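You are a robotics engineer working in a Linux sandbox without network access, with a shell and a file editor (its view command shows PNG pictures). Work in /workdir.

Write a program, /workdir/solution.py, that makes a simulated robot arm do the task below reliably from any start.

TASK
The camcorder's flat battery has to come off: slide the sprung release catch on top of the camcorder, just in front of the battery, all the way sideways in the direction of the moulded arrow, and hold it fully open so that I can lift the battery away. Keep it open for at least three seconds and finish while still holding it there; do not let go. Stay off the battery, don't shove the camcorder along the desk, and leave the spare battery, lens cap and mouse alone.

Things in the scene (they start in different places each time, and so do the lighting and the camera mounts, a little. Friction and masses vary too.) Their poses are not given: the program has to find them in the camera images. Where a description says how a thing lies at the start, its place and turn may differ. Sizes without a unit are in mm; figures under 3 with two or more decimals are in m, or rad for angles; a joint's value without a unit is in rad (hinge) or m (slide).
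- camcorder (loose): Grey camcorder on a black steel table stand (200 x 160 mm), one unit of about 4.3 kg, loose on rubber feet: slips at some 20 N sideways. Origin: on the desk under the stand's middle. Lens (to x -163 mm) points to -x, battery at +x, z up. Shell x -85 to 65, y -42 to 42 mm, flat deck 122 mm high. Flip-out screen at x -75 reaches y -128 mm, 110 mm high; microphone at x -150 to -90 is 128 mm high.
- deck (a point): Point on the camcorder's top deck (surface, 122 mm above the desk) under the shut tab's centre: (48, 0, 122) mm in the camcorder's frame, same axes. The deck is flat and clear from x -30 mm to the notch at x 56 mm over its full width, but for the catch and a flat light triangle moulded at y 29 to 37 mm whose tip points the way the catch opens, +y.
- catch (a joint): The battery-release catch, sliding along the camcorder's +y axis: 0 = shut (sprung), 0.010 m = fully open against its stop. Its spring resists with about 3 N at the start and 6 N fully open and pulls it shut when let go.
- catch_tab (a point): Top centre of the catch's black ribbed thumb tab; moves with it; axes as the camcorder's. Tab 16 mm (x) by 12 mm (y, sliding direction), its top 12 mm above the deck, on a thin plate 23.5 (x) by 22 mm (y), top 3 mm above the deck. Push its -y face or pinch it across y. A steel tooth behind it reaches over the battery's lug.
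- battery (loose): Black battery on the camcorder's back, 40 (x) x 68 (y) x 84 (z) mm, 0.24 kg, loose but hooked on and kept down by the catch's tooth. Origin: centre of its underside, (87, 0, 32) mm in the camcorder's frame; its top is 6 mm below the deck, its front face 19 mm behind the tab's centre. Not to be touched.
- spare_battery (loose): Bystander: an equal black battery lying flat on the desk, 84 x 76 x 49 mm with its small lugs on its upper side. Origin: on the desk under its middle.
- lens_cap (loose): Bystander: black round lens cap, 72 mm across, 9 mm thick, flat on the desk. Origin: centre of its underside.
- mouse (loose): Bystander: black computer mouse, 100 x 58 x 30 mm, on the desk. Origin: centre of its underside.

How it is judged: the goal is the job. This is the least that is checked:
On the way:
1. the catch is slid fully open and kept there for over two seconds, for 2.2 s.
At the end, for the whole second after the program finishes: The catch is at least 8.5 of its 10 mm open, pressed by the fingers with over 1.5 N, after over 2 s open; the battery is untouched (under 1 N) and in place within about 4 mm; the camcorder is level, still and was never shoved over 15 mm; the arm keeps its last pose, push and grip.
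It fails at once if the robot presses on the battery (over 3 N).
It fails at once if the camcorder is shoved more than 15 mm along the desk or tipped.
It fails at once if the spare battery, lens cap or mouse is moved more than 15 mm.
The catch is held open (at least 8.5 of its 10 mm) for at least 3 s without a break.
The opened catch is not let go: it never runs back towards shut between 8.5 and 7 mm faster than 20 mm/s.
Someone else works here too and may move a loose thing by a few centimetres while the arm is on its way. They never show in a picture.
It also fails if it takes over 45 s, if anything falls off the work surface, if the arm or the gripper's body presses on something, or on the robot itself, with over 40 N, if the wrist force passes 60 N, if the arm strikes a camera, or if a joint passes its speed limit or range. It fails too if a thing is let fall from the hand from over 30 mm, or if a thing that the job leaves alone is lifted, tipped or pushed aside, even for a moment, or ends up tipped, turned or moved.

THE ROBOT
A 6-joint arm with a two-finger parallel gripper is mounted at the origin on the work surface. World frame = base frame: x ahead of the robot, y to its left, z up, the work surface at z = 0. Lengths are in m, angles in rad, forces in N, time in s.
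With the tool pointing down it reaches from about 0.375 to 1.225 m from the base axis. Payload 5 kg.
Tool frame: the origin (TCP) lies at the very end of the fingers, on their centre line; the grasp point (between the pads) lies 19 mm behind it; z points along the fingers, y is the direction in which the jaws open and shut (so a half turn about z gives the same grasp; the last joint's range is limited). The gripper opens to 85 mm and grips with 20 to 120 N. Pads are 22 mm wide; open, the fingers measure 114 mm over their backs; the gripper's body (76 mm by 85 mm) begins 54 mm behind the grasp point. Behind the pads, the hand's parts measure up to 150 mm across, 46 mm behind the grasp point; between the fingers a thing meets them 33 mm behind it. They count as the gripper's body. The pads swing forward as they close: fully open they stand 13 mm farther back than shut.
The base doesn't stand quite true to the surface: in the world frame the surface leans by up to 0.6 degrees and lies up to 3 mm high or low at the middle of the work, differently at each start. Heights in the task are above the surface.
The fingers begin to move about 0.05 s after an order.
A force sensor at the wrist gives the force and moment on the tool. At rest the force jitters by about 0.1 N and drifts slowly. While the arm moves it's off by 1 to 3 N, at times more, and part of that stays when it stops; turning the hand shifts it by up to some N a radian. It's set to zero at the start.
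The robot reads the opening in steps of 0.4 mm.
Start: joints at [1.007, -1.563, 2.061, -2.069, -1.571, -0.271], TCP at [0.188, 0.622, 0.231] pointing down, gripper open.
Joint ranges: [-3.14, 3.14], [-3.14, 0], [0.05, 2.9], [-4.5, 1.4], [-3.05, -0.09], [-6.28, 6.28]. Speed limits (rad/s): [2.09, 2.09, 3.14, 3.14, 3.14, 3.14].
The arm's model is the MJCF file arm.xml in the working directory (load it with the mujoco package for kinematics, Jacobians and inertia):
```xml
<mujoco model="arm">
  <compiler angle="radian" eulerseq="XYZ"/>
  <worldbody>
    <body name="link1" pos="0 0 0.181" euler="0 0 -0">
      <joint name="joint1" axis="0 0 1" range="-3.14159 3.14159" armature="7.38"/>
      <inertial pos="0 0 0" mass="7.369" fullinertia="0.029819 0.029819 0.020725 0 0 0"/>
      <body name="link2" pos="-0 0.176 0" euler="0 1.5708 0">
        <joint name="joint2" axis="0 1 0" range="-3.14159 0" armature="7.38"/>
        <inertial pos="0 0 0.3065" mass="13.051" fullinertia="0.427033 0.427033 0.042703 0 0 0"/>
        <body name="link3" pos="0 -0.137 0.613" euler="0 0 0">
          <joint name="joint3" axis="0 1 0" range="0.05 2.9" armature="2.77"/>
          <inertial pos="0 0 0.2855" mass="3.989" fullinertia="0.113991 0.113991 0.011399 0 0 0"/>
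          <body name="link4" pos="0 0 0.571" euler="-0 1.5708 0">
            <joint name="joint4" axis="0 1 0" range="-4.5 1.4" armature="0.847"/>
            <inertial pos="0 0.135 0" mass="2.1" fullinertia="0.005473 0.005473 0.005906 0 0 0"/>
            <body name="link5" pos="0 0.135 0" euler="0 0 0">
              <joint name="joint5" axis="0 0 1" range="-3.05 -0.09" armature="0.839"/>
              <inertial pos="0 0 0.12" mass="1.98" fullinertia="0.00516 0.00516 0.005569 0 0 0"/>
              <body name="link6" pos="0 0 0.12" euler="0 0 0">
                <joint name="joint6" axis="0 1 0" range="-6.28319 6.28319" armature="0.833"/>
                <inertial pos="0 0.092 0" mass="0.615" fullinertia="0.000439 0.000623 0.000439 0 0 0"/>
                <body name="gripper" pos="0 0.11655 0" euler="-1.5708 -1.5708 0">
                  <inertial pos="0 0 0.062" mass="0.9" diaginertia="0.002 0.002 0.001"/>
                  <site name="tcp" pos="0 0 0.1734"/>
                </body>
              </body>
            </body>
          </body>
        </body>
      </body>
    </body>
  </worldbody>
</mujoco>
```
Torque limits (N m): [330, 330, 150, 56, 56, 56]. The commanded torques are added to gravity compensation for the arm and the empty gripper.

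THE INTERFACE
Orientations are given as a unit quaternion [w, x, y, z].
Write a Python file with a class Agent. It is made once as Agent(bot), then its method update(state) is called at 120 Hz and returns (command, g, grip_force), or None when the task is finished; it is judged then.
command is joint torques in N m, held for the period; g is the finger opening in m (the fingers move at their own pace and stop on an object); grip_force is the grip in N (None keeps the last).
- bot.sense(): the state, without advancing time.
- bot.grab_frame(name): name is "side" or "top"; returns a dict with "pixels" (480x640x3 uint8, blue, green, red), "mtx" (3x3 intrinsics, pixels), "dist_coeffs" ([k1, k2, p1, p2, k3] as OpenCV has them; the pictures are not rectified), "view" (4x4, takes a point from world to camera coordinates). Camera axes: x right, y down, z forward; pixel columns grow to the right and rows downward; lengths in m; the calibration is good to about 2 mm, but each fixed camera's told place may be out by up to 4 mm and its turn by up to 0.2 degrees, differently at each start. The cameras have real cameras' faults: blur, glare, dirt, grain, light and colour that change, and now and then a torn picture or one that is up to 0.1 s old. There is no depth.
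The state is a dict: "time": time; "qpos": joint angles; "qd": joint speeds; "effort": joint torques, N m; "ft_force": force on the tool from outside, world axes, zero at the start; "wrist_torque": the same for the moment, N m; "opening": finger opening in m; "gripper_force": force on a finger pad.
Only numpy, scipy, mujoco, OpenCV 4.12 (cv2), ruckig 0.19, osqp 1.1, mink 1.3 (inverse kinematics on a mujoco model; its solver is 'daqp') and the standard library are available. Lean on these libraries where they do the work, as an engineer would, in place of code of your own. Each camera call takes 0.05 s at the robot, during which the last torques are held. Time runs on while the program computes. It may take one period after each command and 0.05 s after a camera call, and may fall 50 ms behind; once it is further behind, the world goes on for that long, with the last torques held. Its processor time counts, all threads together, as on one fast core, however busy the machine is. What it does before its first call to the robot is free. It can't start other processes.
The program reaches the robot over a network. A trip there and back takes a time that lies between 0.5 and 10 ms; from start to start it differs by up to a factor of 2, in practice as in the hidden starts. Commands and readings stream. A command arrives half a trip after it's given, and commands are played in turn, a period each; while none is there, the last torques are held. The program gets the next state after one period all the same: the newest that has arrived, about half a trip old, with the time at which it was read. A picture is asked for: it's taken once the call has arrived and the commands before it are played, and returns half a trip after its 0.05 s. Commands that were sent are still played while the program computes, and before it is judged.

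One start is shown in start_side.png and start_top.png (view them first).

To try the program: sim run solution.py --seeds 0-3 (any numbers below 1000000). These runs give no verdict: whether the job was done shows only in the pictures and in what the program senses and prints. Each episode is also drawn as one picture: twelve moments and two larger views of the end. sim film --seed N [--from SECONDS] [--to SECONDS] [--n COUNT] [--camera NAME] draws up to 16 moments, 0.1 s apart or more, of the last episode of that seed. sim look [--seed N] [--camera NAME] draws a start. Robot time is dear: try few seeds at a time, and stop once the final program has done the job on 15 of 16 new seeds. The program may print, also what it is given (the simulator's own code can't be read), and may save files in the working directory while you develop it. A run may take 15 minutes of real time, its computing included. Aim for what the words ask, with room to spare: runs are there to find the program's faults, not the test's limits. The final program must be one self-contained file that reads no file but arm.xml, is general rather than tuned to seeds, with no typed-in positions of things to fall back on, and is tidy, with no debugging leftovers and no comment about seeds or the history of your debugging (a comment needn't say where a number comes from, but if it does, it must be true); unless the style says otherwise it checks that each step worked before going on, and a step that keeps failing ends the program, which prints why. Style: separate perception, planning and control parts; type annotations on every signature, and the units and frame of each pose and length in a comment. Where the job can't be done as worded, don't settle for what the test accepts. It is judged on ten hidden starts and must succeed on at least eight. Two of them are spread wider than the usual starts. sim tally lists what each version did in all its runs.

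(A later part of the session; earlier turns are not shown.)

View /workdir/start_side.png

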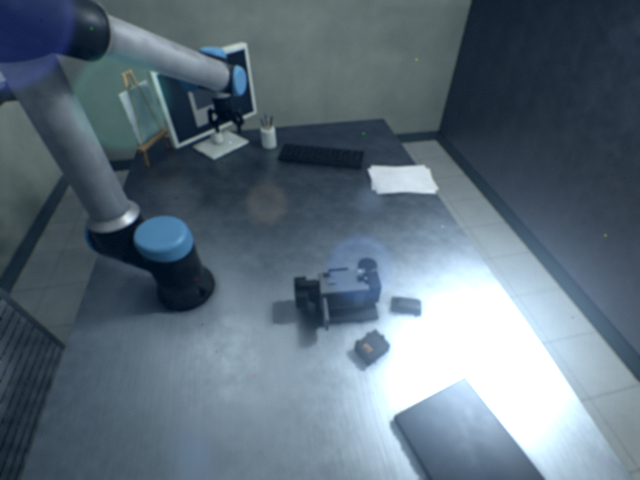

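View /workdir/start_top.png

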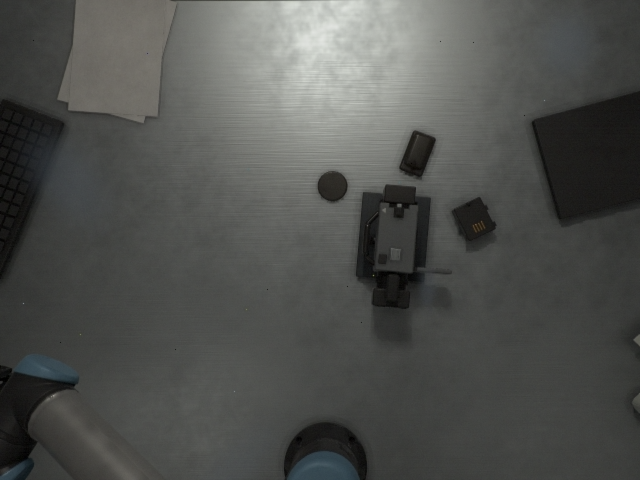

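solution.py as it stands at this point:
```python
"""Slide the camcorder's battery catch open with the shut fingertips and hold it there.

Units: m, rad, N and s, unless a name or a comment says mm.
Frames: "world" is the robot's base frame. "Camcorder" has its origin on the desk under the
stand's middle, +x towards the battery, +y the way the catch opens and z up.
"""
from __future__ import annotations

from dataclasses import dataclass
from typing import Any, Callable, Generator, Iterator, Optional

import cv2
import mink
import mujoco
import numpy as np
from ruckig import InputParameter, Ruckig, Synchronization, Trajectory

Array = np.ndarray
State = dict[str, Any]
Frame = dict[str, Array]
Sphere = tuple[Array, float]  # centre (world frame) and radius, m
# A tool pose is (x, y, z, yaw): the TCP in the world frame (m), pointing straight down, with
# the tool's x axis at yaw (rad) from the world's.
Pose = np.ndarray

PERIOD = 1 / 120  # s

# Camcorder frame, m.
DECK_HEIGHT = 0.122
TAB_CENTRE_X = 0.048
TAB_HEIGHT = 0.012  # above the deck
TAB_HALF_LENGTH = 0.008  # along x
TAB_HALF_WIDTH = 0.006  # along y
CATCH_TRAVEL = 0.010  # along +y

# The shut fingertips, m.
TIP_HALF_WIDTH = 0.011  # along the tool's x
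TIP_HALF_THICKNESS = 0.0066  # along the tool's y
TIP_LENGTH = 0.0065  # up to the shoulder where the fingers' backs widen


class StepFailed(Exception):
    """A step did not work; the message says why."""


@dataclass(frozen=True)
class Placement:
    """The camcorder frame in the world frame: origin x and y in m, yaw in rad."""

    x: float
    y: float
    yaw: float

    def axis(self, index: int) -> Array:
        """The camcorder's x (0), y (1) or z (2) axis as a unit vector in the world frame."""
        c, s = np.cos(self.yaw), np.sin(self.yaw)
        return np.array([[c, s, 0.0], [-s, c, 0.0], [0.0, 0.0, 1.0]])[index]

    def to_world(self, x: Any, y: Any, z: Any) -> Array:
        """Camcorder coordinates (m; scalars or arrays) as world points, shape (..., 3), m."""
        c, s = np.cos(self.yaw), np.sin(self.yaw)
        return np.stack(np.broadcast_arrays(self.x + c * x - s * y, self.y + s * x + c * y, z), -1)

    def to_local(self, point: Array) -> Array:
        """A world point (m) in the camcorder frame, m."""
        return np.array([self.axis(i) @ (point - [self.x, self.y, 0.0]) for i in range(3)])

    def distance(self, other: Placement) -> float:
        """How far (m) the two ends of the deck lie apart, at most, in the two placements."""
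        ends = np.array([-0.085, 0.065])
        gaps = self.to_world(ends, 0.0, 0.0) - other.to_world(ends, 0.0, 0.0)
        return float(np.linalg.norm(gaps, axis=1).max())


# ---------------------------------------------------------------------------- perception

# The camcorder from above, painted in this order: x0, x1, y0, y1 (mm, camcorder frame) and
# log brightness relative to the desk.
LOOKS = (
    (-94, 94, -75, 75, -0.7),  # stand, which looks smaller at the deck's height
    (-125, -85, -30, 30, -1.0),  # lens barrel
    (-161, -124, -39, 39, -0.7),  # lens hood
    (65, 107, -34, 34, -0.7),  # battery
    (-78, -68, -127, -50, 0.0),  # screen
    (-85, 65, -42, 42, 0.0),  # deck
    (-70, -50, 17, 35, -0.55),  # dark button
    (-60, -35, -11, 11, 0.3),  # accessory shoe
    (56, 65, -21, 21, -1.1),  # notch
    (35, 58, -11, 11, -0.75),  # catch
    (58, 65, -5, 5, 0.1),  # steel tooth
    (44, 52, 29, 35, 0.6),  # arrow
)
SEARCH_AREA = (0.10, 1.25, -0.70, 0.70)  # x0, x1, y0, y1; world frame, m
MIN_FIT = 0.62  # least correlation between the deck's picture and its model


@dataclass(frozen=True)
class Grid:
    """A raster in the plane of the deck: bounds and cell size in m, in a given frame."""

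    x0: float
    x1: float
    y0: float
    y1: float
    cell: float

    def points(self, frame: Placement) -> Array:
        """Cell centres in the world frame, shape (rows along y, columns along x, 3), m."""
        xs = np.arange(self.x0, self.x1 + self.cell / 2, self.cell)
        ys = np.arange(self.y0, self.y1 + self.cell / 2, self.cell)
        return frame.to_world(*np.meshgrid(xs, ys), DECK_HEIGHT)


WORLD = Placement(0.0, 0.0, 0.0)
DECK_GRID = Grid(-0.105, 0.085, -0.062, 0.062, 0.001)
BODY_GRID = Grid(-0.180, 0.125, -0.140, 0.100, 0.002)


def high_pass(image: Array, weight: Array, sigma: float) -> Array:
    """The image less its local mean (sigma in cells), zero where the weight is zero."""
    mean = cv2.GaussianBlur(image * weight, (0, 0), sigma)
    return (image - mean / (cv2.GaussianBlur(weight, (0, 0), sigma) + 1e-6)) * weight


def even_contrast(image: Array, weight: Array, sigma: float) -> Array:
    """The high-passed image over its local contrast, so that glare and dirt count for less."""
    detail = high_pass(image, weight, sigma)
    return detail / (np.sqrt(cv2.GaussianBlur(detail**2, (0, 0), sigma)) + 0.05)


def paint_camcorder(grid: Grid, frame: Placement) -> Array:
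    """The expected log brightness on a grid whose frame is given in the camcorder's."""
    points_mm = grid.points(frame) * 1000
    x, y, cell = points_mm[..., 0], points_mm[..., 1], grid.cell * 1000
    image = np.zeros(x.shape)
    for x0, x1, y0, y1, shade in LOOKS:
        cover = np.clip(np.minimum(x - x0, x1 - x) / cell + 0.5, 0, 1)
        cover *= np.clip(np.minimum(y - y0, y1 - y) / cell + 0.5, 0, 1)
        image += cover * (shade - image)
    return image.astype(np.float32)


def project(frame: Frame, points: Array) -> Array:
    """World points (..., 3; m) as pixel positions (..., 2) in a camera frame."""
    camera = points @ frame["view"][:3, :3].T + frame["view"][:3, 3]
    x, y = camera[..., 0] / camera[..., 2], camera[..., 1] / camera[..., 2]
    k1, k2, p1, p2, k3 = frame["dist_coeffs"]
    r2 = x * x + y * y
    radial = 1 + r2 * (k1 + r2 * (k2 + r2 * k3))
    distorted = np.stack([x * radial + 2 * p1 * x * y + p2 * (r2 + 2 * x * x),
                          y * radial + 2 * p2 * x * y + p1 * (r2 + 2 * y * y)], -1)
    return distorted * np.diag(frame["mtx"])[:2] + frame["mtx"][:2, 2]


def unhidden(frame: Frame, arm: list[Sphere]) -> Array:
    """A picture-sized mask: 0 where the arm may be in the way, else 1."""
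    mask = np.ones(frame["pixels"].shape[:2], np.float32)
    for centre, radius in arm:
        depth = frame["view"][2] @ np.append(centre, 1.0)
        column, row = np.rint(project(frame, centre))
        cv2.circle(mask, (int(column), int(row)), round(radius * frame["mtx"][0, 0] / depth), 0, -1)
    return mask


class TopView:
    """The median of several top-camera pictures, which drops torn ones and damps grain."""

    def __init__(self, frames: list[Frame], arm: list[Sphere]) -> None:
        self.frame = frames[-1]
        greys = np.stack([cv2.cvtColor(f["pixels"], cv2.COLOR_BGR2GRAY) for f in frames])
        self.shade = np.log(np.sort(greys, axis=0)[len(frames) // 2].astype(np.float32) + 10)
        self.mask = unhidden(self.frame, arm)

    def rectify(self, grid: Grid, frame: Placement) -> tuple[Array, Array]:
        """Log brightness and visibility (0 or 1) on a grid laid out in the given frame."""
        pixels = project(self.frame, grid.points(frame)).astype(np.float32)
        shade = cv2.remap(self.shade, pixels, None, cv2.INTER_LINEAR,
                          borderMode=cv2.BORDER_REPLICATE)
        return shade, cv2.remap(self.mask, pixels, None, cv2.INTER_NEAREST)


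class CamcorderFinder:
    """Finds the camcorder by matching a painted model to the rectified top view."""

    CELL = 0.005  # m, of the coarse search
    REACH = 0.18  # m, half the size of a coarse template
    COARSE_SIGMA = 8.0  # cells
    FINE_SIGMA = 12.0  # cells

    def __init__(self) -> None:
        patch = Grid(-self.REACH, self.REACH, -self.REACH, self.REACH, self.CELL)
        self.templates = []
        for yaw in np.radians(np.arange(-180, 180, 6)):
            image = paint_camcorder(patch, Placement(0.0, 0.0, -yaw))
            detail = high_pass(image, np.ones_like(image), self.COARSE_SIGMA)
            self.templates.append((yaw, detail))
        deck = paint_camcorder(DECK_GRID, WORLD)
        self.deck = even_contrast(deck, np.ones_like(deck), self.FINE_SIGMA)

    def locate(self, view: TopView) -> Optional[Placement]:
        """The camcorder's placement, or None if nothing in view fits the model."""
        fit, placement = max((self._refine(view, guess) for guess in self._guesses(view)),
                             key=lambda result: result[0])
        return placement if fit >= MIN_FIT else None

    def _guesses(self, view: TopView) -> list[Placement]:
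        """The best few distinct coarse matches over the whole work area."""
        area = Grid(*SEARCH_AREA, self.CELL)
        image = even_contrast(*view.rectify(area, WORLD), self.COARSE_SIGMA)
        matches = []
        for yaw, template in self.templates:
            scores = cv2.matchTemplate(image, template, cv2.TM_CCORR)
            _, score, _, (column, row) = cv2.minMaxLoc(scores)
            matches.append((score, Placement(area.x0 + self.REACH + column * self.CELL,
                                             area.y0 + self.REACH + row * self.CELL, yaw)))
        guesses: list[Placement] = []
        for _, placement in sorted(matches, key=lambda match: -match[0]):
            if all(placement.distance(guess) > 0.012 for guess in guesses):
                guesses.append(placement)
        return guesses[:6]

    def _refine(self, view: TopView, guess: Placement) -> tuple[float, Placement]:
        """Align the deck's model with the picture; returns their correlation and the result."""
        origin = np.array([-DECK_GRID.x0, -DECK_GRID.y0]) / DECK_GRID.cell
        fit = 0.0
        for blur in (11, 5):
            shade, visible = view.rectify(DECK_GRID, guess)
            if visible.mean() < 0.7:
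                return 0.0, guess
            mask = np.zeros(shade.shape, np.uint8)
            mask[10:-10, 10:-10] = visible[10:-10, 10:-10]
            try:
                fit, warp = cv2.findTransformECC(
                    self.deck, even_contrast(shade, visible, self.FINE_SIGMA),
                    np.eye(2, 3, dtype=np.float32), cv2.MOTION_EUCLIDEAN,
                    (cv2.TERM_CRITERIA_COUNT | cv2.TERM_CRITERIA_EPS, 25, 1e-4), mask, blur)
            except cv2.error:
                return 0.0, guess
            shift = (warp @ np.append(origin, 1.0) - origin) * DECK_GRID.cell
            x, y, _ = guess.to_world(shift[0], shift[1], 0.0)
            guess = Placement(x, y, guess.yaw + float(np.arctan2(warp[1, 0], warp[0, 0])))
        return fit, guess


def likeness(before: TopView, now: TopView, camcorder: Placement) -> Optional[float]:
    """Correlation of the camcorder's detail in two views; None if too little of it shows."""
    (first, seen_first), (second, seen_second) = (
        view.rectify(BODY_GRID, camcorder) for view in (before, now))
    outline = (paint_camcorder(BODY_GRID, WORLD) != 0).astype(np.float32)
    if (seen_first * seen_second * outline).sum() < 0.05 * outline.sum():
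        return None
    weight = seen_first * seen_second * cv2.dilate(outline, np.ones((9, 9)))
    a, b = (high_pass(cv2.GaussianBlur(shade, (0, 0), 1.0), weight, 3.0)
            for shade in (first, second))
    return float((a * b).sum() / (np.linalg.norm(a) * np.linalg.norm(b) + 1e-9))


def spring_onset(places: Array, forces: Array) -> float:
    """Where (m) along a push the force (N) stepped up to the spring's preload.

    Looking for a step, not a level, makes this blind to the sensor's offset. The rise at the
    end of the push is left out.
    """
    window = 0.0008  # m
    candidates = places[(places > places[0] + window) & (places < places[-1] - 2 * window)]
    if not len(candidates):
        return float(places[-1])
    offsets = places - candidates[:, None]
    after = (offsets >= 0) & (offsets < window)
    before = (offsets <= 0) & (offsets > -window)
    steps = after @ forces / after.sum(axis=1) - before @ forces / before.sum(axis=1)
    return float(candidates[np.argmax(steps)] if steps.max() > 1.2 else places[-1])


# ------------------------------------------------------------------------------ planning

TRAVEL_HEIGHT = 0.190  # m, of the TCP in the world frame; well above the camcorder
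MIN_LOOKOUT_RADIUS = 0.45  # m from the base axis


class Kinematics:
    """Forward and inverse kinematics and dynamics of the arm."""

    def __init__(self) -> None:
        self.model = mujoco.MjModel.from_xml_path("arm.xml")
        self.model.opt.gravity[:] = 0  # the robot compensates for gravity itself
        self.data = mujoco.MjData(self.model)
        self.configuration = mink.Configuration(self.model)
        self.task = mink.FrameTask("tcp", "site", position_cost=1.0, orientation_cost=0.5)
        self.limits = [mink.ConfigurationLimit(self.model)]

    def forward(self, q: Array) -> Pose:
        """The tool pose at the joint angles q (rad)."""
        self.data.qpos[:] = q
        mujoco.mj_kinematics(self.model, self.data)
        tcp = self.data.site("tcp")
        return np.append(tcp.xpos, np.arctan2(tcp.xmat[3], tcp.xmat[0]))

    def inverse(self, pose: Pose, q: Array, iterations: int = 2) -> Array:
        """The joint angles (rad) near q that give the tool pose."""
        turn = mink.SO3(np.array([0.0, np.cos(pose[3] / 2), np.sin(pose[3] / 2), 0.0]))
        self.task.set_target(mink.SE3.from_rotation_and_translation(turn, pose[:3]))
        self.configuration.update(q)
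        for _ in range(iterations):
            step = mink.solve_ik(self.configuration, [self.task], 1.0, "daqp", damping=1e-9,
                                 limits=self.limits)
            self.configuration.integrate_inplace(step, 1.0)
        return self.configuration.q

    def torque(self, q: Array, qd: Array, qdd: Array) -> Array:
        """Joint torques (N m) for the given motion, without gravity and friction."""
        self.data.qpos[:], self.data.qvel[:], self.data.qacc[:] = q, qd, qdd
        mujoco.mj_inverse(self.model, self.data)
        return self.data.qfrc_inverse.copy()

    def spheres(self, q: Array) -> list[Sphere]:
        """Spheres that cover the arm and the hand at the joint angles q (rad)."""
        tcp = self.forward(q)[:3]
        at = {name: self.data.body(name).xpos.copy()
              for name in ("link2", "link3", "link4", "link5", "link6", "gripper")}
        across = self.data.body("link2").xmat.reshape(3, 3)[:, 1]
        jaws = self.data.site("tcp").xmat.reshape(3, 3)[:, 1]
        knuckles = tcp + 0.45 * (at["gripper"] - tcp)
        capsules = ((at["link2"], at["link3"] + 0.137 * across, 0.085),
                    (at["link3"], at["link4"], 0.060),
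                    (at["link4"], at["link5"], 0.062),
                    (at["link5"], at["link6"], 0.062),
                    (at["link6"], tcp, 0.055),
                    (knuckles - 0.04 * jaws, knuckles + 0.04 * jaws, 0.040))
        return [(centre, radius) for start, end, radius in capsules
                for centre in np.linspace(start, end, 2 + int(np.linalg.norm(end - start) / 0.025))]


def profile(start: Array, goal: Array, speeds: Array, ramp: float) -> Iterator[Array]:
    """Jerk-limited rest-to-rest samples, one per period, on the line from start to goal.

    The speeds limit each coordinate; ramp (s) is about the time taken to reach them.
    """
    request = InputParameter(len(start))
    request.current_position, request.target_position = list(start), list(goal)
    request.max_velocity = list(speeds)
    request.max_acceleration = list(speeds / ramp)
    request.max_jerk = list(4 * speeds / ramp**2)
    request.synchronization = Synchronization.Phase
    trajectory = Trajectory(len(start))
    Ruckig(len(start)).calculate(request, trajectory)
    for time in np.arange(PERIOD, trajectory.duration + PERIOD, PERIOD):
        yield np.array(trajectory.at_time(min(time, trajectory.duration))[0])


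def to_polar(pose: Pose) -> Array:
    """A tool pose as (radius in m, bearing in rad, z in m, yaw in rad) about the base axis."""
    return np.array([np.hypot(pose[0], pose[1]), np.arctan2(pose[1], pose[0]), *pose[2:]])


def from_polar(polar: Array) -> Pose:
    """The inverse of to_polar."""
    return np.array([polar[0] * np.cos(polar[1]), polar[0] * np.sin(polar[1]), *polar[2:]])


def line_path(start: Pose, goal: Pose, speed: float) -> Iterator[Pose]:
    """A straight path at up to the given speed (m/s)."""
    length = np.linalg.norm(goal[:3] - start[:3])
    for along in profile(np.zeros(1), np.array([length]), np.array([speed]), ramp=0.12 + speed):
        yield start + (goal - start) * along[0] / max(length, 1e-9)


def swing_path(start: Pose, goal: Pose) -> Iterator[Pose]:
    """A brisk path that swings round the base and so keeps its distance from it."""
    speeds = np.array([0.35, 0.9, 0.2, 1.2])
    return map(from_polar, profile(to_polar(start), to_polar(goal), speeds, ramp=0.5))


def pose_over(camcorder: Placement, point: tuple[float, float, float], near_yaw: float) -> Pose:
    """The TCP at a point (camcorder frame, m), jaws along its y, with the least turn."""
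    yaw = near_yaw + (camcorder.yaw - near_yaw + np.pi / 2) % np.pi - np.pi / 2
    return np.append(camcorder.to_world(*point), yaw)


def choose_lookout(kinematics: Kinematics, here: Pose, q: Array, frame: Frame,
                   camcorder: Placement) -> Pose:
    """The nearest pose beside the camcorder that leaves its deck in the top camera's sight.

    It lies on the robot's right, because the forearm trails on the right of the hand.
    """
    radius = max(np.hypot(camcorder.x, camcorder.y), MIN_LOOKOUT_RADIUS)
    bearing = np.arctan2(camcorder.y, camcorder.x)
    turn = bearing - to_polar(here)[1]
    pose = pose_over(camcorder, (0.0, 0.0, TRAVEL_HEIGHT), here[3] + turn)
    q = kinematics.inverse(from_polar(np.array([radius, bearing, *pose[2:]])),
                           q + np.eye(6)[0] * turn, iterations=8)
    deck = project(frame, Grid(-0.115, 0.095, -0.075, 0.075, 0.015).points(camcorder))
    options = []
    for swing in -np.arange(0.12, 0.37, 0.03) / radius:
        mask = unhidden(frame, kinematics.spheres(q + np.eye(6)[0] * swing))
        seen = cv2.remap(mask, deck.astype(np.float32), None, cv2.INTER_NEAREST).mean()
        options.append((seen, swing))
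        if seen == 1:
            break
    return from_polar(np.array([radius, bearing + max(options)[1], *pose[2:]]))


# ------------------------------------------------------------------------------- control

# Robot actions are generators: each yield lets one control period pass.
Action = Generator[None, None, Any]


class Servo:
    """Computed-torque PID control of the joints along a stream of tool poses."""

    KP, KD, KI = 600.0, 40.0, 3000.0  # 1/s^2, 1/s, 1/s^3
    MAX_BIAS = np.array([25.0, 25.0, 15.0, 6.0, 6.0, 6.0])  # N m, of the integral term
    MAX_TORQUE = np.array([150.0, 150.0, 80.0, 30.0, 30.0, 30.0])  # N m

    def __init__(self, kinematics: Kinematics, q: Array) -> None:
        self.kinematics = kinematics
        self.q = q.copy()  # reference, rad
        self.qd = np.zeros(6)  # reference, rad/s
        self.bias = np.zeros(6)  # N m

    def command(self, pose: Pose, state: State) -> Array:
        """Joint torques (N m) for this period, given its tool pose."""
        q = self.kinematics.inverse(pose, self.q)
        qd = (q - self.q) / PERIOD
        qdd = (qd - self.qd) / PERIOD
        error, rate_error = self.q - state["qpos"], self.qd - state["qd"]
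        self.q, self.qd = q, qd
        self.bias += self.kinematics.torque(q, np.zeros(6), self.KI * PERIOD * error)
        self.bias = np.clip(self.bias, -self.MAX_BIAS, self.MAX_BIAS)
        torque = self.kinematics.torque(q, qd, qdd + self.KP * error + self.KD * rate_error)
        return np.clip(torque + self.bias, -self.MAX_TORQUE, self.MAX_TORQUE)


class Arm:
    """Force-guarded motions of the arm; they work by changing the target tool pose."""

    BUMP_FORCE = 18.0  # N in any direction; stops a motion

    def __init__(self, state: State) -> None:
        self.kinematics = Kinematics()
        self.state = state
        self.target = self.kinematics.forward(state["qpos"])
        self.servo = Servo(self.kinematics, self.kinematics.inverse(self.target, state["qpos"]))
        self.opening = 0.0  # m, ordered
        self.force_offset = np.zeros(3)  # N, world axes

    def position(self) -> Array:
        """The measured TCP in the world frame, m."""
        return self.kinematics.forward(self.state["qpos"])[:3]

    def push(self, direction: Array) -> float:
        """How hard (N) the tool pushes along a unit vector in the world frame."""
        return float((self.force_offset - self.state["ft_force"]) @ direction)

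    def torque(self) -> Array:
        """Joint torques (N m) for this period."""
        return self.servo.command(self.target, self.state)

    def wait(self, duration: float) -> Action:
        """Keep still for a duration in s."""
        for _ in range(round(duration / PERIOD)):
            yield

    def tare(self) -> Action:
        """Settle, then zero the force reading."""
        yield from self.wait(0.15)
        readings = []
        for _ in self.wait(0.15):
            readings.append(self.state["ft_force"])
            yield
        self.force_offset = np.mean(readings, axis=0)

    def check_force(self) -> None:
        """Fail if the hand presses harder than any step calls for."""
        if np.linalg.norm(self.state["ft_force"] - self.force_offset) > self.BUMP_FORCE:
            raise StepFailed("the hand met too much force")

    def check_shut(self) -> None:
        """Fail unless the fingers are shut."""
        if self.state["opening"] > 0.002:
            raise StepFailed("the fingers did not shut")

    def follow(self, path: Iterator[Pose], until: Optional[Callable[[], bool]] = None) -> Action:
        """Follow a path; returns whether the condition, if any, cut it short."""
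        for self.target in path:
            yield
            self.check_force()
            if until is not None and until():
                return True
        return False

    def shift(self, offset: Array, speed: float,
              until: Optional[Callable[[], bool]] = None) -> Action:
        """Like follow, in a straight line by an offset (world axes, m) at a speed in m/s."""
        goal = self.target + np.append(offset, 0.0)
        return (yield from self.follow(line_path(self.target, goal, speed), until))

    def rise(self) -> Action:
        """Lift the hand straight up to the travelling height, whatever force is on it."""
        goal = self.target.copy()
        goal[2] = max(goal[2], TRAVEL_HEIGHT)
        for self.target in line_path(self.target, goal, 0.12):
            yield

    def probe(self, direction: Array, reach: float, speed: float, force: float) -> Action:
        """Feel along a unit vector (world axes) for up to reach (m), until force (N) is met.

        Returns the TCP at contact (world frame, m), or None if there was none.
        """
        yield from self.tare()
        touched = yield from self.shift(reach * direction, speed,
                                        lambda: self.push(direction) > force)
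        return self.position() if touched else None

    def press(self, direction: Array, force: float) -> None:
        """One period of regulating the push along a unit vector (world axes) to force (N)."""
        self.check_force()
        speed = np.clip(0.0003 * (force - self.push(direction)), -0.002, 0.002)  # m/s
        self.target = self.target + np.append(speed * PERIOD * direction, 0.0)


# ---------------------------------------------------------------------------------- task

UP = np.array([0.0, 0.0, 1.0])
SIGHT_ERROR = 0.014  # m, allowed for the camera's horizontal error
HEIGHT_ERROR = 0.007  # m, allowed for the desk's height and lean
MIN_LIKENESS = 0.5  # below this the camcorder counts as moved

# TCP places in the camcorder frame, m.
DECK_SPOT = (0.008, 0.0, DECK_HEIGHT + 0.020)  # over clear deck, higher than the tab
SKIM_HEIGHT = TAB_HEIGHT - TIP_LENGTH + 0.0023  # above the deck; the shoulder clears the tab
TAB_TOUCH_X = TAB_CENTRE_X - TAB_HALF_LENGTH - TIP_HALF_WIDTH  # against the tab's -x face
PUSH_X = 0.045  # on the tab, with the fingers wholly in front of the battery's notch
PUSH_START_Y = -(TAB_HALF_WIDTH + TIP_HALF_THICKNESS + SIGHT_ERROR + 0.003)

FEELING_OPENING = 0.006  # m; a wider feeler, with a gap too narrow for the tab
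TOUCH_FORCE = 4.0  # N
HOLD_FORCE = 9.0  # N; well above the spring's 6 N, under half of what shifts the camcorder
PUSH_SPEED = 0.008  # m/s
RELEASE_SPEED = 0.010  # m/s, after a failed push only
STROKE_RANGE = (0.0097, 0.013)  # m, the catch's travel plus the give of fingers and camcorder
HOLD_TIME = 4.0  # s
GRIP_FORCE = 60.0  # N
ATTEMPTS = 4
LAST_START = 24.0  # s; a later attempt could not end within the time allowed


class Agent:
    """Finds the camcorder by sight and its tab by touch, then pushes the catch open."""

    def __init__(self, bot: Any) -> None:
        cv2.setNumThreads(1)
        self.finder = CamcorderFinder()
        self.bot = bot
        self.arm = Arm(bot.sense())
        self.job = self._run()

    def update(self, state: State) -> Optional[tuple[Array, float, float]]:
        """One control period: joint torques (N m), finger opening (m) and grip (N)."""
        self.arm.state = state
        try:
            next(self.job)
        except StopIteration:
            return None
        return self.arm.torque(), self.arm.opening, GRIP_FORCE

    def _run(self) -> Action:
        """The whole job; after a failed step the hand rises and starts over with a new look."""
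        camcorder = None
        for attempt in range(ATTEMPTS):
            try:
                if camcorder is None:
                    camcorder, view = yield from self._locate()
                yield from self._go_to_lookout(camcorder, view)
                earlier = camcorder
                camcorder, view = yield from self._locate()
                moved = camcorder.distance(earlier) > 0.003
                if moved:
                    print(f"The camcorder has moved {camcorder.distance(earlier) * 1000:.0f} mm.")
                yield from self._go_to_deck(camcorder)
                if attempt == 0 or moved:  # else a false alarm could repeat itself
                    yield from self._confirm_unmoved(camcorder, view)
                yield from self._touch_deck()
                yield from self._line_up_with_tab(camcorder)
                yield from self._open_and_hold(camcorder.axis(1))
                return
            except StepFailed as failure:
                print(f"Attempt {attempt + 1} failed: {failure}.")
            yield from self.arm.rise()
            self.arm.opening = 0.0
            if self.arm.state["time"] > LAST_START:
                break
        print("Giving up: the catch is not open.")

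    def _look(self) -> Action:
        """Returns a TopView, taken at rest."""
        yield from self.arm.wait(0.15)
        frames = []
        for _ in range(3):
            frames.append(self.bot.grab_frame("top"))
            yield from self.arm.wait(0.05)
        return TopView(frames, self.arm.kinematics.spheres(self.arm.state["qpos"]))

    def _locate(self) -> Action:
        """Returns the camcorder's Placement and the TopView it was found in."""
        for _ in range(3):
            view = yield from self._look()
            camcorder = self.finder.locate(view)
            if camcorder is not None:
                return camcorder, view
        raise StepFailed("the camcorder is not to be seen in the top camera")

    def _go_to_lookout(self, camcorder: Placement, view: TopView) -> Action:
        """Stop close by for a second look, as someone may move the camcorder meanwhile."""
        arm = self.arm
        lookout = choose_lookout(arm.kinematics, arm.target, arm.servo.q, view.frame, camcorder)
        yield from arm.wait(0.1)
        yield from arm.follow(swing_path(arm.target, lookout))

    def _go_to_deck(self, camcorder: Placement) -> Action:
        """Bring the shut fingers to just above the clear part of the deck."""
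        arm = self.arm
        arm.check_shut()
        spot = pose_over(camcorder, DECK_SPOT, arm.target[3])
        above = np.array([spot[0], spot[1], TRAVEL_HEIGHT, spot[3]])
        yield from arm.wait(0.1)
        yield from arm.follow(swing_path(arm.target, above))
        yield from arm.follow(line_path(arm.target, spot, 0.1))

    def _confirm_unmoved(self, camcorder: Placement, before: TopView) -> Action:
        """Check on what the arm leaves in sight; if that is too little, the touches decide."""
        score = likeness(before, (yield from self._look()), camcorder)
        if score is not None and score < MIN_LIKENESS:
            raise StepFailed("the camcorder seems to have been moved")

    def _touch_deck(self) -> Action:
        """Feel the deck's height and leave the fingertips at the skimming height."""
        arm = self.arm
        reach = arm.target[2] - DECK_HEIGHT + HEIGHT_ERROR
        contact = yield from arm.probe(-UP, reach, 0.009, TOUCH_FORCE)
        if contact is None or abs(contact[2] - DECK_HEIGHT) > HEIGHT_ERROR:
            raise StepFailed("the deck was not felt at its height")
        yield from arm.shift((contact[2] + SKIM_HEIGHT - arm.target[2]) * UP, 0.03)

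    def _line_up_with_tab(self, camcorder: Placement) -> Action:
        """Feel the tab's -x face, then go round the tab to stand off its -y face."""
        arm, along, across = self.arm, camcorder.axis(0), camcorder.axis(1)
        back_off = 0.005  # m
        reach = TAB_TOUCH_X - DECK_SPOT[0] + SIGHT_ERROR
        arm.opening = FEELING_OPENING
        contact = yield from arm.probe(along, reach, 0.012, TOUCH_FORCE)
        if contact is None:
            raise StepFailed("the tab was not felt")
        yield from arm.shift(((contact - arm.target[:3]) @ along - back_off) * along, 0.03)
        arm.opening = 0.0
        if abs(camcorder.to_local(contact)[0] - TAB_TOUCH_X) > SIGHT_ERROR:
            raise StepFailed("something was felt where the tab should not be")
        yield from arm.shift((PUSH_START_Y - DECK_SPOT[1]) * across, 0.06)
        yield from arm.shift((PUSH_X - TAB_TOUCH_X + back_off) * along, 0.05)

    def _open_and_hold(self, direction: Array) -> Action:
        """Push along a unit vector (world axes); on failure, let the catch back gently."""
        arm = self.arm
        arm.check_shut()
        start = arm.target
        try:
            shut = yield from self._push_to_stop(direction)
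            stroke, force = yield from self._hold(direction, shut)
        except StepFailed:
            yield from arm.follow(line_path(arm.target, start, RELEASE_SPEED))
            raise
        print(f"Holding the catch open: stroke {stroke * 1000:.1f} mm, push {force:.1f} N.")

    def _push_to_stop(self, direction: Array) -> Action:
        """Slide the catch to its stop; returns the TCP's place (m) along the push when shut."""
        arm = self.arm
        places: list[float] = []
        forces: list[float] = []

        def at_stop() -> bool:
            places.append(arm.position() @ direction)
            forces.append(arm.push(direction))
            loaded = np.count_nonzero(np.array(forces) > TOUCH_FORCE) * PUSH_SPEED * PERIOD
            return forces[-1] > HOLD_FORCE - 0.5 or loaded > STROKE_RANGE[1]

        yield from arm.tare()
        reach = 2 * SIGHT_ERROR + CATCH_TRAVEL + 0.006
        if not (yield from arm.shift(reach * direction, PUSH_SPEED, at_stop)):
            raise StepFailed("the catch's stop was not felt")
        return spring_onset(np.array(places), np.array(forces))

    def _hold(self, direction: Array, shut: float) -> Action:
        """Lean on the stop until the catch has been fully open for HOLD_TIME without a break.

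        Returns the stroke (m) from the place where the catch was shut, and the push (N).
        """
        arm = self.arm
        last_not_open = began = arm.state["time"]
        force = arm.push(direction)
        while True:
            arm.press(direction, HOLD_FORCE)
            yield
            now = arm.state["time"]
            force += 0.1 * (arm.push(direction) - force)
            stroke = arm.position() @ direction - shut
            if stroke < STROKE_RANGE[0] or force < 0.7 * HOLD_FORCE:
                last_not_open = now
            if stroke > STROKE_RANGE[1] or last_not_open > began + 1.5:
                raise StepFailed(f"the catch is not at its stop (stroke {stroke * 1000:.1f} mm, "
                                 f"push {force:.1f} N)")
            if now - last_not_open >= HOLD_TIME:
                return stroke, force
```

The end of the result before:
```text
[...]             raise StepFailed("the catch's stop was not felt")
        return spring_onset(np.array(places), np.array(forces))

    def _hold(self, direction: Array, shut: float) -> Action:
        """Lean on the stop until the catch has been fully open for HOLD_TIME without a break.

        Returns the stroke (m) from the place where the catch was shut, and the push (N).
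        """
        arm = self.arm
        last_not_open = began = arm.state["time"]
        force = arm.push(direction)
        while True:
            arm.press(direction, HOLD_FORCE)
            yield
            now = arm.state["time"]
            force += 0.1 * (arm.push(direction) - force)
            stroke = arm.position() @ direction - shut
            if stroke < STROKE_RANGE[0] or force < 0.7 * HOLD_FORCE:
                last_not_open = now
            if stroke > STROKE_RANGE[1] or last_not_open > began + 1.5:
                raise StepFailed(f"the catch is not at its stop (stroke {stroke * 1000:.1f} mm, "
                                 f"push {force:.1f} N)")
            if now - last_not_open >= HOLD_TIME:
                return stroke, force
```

```bash
cd /workdir; python - <<'E'
s=open('solution.py').read()
def R(a,b):
    global s
    assert s.count(a)==1,a
    s=s.replace(a,b)
R("GRIP_FORCE = 60.0","GRIP_FORCE = 35.0")
R("ends = np.array([-0.085, 0.065])","ends = np.array([-0.085, 0.065])  # camcorder x, m")
R("DECK_GRID = Grid(-0.105, 0.085, -0.062, 0.062, 0.001)","DECK_GRID = Grid(-0.105, 0.085, -0.062, 0.062, 0.001)  # camcorder frame, m")
R("BODY_GRID = Grid(-0.180, 0.125, -0.140, 0.100, 0.002)","BODY_GRID = Grid(-0.180, 0.125, -0.140, 0.100, 0.002)  # camcorder frame, m")
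R("MIN_FIT = 0.62 ","SAME_GUESS = 0.012  # m; coarse matches closer than this count as one\nMIN_FIT = 0.62 ")
R("distance(guess) > 0.012","distance(guess) > SAME_GUESS")
R("    window = 0.0008  # m\n","    window, least_step = 0.0008, 1.2  # m, N\n")
R("steps.max() > 1.2","steps.max() > least_step")
R("        capsules = ((at","        # Each capsule is two ends (world frame) and a radius, m.\n        capsules = ((at")
R("speeds = np.array([0.35, 0.9, 0.2, 1.2])","speeds = np.array([0.35, 0.9, 0.2, 1.2])  # m/s, rad/s, m/s, rad/s")
R("    deck = project(frame, Grid(-0.115, 0.095, -0.075, 0.075, 0.015).points(camcorder))\n","    deck_and_margin = Grid(-0.115, 0.095, -0.075, 0.075, 0.015)  # camcorder frame, m\n    deck = project(frame, deck_and_margin.points(camcorder))\n")
R("0.03) / radius:","0.03) / radius:  # arcs in m, as angles in rad")
R('''self.state["opening"] > 0.002:''','''self.state["opening"] > 0.002:  # m''')
R("MIN_LIKENESS = 0.5 ","MIN_MOVE = 0.003  # m; a smaller change between two looks is noise\nMIN_LIKENESS = 0.5 ")
R("distance(earlier) > 0.003","distance(earlier) > MIN_MOVE")
R("HOLD_TIME = 4.0  # s\n","SETTLE_TIME = 1.5  # s, allowed for reaching the stop once the hold has begun\nHOLD_TIME = 4.0  # s\n")
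R("began + 1.5","began + SETTLE_TIME")
R("reach = 2 * SIGHT_ERROR + CATCH_TRAVEL + 0.006","reach = 2 * SIGHT_ERROR + CATCH_TRAVEL + 0.006  # m")
open('solution.py','w').write(s)
E
awk 'length>100' solution.py; sim run solution.py --seeds 1000-1003
```

```text
seed 1000: ran (22.53 s, 0.33 s of it while the program computed)
  peaks (forces smoothed over 0.04 s; joint_speed as a share of its limit): {'wrist_N': 11.56, 'joint_speed': 0.44}
  printed:
    Holding the catch open: stroke 10.5 mm, push 9.1 N.
seed 1001: ran (23.12 s, 0.31 s of it while the program computed)
  peaks (forces smoothed over 0.04 s; joint_speed as a share of its limit): {'wrist_N': 9.84, 'joint_speed': 0.44}
  printed:
    Holding the catch open: stroke 10.6 mm, push 8.9 N.
seed 1002: ran (21.97 s, 0.3 s of it while the program computed)
  peaks (forces smoothed over 0.04 s; joint_speed as a share of its limit): {'wrist_N': 10.3, 'joint_speed': 0.45}
  printed:
    Holding the catch open: stroke 10.5 mm, push 9.0 N.
seed 1003: ran (23.15 s, 0.39 s of it while the program computed)
  peaks (forces smoothed over 0.04 s; joint_speed as a share of its limit): {'wrist_N': 10.86, 'joint_speed': 0.36}
  printed:
    Holding the catch open: stroke 10.6 mm, push 8.9 N.
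seed 1000 drawn, picture: /workdir/pics/film_33_1000.png
seed 1001 drawn, picture: /workdir/pics/film_33_1001.png
seed 1002 drawn, picture: /workdir/pics/film_33_1002.png
seed 1003 drawn, picture: /workdir/pics/film_33_1003.png
4 run
```

```bash
cd /workdir; sim run solution.py --seeds 1004-1009 | grep -v -e drawn -e printed:
```

View /workdir/pics/film_33_1003.png

```text
seed 1004: ran (23.67 s, 0.36 s of it while the program computed)
  peaks (forces smoothed over 0.04 s; joint_speed as a share of its limit): {'wrist_N': 11.74, 'joint_speed': 0.44}
    Holding the catch open: stroke 10.6 mm, push 9.1 N.
seed 1005: ran (21.72 s, 0.36 s of it while the program computed)
  peaks (forces smoothed over 0.04 s; joint_speed as a share of its limit): {'wrist_N': 10.26, 'joint_speed': 0.43}
    Holding the catch open: stroke 10.5 mm, push 8.9 N.
seed 1006: ran (22.15 s, 0.34 s of it while the program computed)
  peaks (forces smoothed over 0.04 s; joint_speed as a share of its limit): {'wrist_N': 10.41, 'joint_speed': 0.44}
    Holding the catch open: stroke 10.5 mm, push 8.9 N.
seed 1007: ran (21.98 s, 0.36 s of it while the program computed)
  peaks (forces smoothed over 0.04 s; joint_speed as a share of its limit): {'wrist_N': 10.54, 'joint_speed': 0.43}
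    Holding the catch open: stroke 10.5 mm, push 9.1 N.
seed 1008: ran (21.12 s, 0.33 s of it while the program computed)
  peaks (forces smoothed over 0.04 s; joint_speed as a share of its limit): {'wrist_N': 10.62, 'joint_speed': 0.41}
    Holding the catch open: stroke 10.5 mm, push 9.0 N.
seed 1009: ran (21.88 s, 0.3 s of it while the program computed)
  peaks (forces smoothed over 0.04 s; joint_speed as a share of its limit): {'wrist_N': 10.67, 'joint_speed': 0.43}
    Holding the catch open: stroke 10.6 mm, push 9.0 N.
6 run
```

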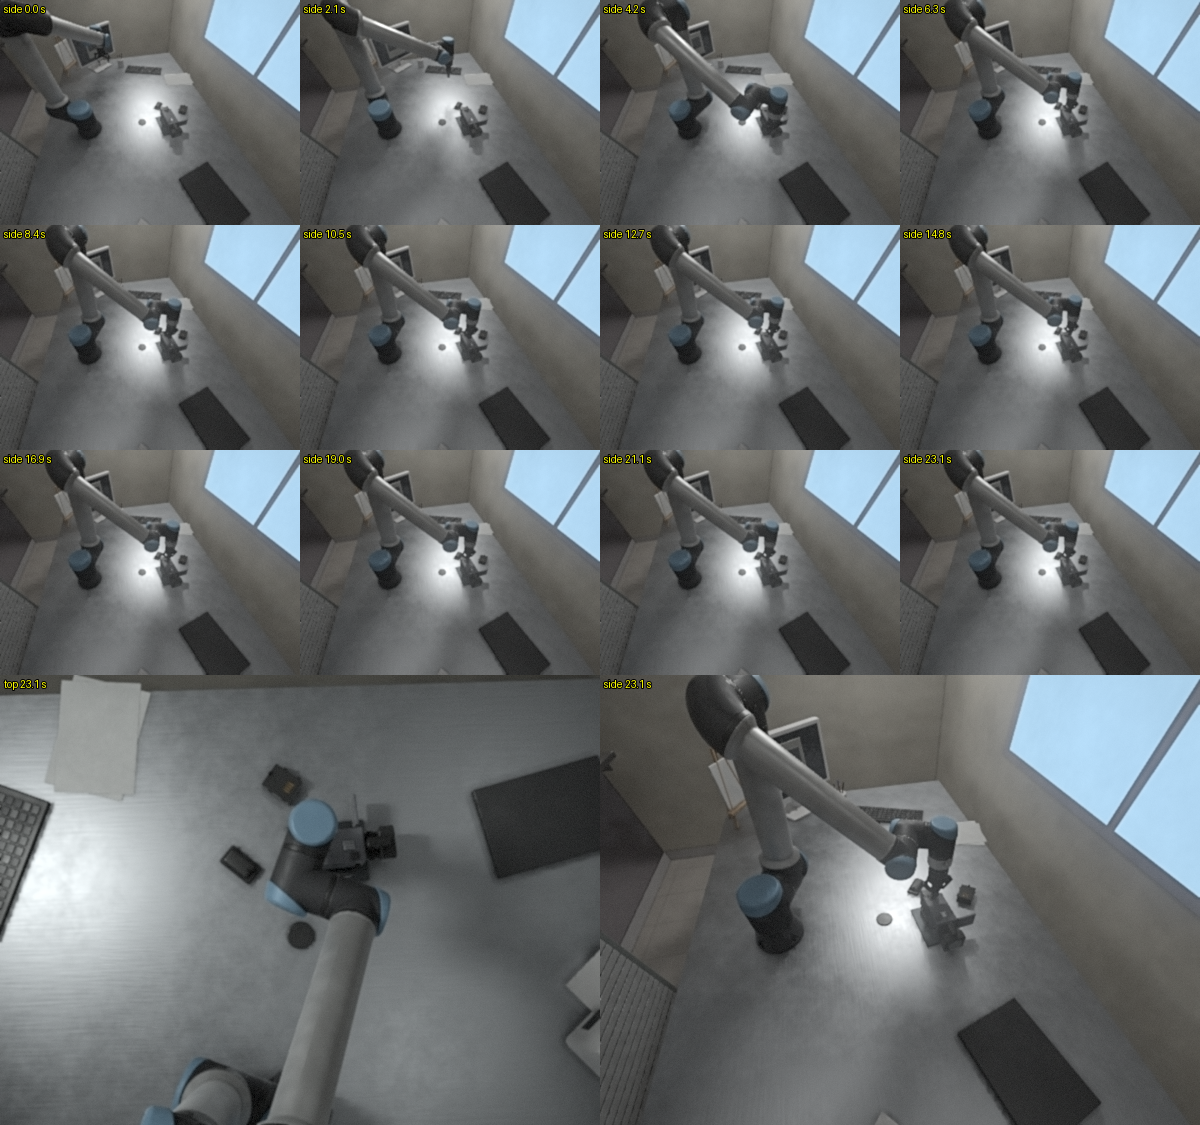

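```bash
cd /workdir; sim run solution.py --seeds 1010-1015 | grep -v -e drawn -e printed:; sim tally
```

```text
seed 1010: ran (22.48 s, 0.33 s of it while the program computed)
  peaks (forces smoothed over 0.04 s; joint_speed as a share of its limit): {'wrist_N': 10.25, 'joint_speed': 0.46}
    Holding the catch open: stroke 10.5 mm, push 9.0 N.
seed 1011: ran (22.24 s, 0.47 s of it while the program computed)
  peaks (forces smoothed over 0.04 s; joint_speed as a share of its limit): {'wrist_N': 10.25, 'joint_speed': 0.45}
    Holding the catch open: stroke 10.6 mm, push 9.1 N.
seed 1012: ran (21.17 s, 0.32 s of it while the program computed)
  peaks (forces smoothed over 0.04 s; joint_speed as a share of its limit): {'wrist_N': 10.09, 'joint_speed': 0.47}
    Holding the catch open: stroke 10.6 mm, push 9.0 N.
seed 1013: ran (22.77 s, 0.38 s of it while the program computed)
  peaks (forces smoothed over 0.04 s; joint_speed as a share of its limit): {'wrist_N': 9.98, 'joint_speed': 0.43}
    Holding the catch open: stroke 10.6 mm, push 9.0 N.
seed 1014: ran (22.79 s, 0.37 s of it while the program computed)
  peaks (forces smoothed over 0.04 s; joint_speed as a share of its limit): {'wrist_N': 10.65, 'joint_speed': 0.4}
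    Holding the catch open: stroke 10.5 mm, push 9.0 N.
seed 1015: ran (22.32 s, 0.33 s of it while the program computed)
  peaks (forces smoothed over 0.04 s; joint_speed as a share of its limit): {'wrist_N': 10.3, 'joint_speed': 0.42}
    Holding the catch open: stroke 10.6 mm, push 9.0 N.
6 run
version 1, grab.py: 2 runs, on seeds 0-1; peak wrist force 0 N, highest fall 0 mm, largest shift of a thing to be left alone 0 mm
version 2, grab.py: 12 runs, on seeds 2-13; peak wrist force 0 N, highest fall 0 mm, largest shift of a thing to be left alone 0 mm
version 3, run1.py: 1 runs, on seeds 0; peak wrist force 16 N, highest fall 0 mm, largest shift of a thing to be left alone 0 mm
version 4, dev.py: 4 runs, on seeds 1-4; peak wrist force 61 N, highest fall 0 mm, largest shift of a thing to be left alone 2 mm
version 5, dev.py: 1 runs, on seeds 3; peak wrist force 42 N, highest fall 0 mm, largest shift of a thing to be left alone 0 mm
version 6, dev2.py: 1 runs, on seeds 3; peak wrist force 4 N, highest fall 0 mm, largest shift of a thing to be left alone 0 mm
version 7, dev2.py: 1 runs, on seeds 3; peak wrist force 2 N, highest fall 0 mm, largest shift of a thing to be left alone 0 mm
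version 8, dev.py: 4 runs, on seeds 2-5; peak wrist force 13 N, highest fall 0 mm, largest shift of a thing to be left alone 0 mm
version 9, dev3.py: 1 runs, on seeds 6; peak wrist force 10 N, highest fall 0 mm, largest shift of a thing to be left alone 0 mm
version 10, dev3.py: 1 runs, on seeds 7; peak wrist force 11 N, highest fall 0 mm, largest shift of a thing to be left alone 0 mm
version 11, dev3.py: 1 runs, on seeds 8; peak wrist force 10 N, highest fall 0 mm, largest shift of a thing to be left alone 0 mm
version 12, solution.py as it stands: 16 runs, on seeds 1000-1015; peak wrist force 12 N, highest fall 0 mm, largest shift of a thing to be left alone 0 mm
```

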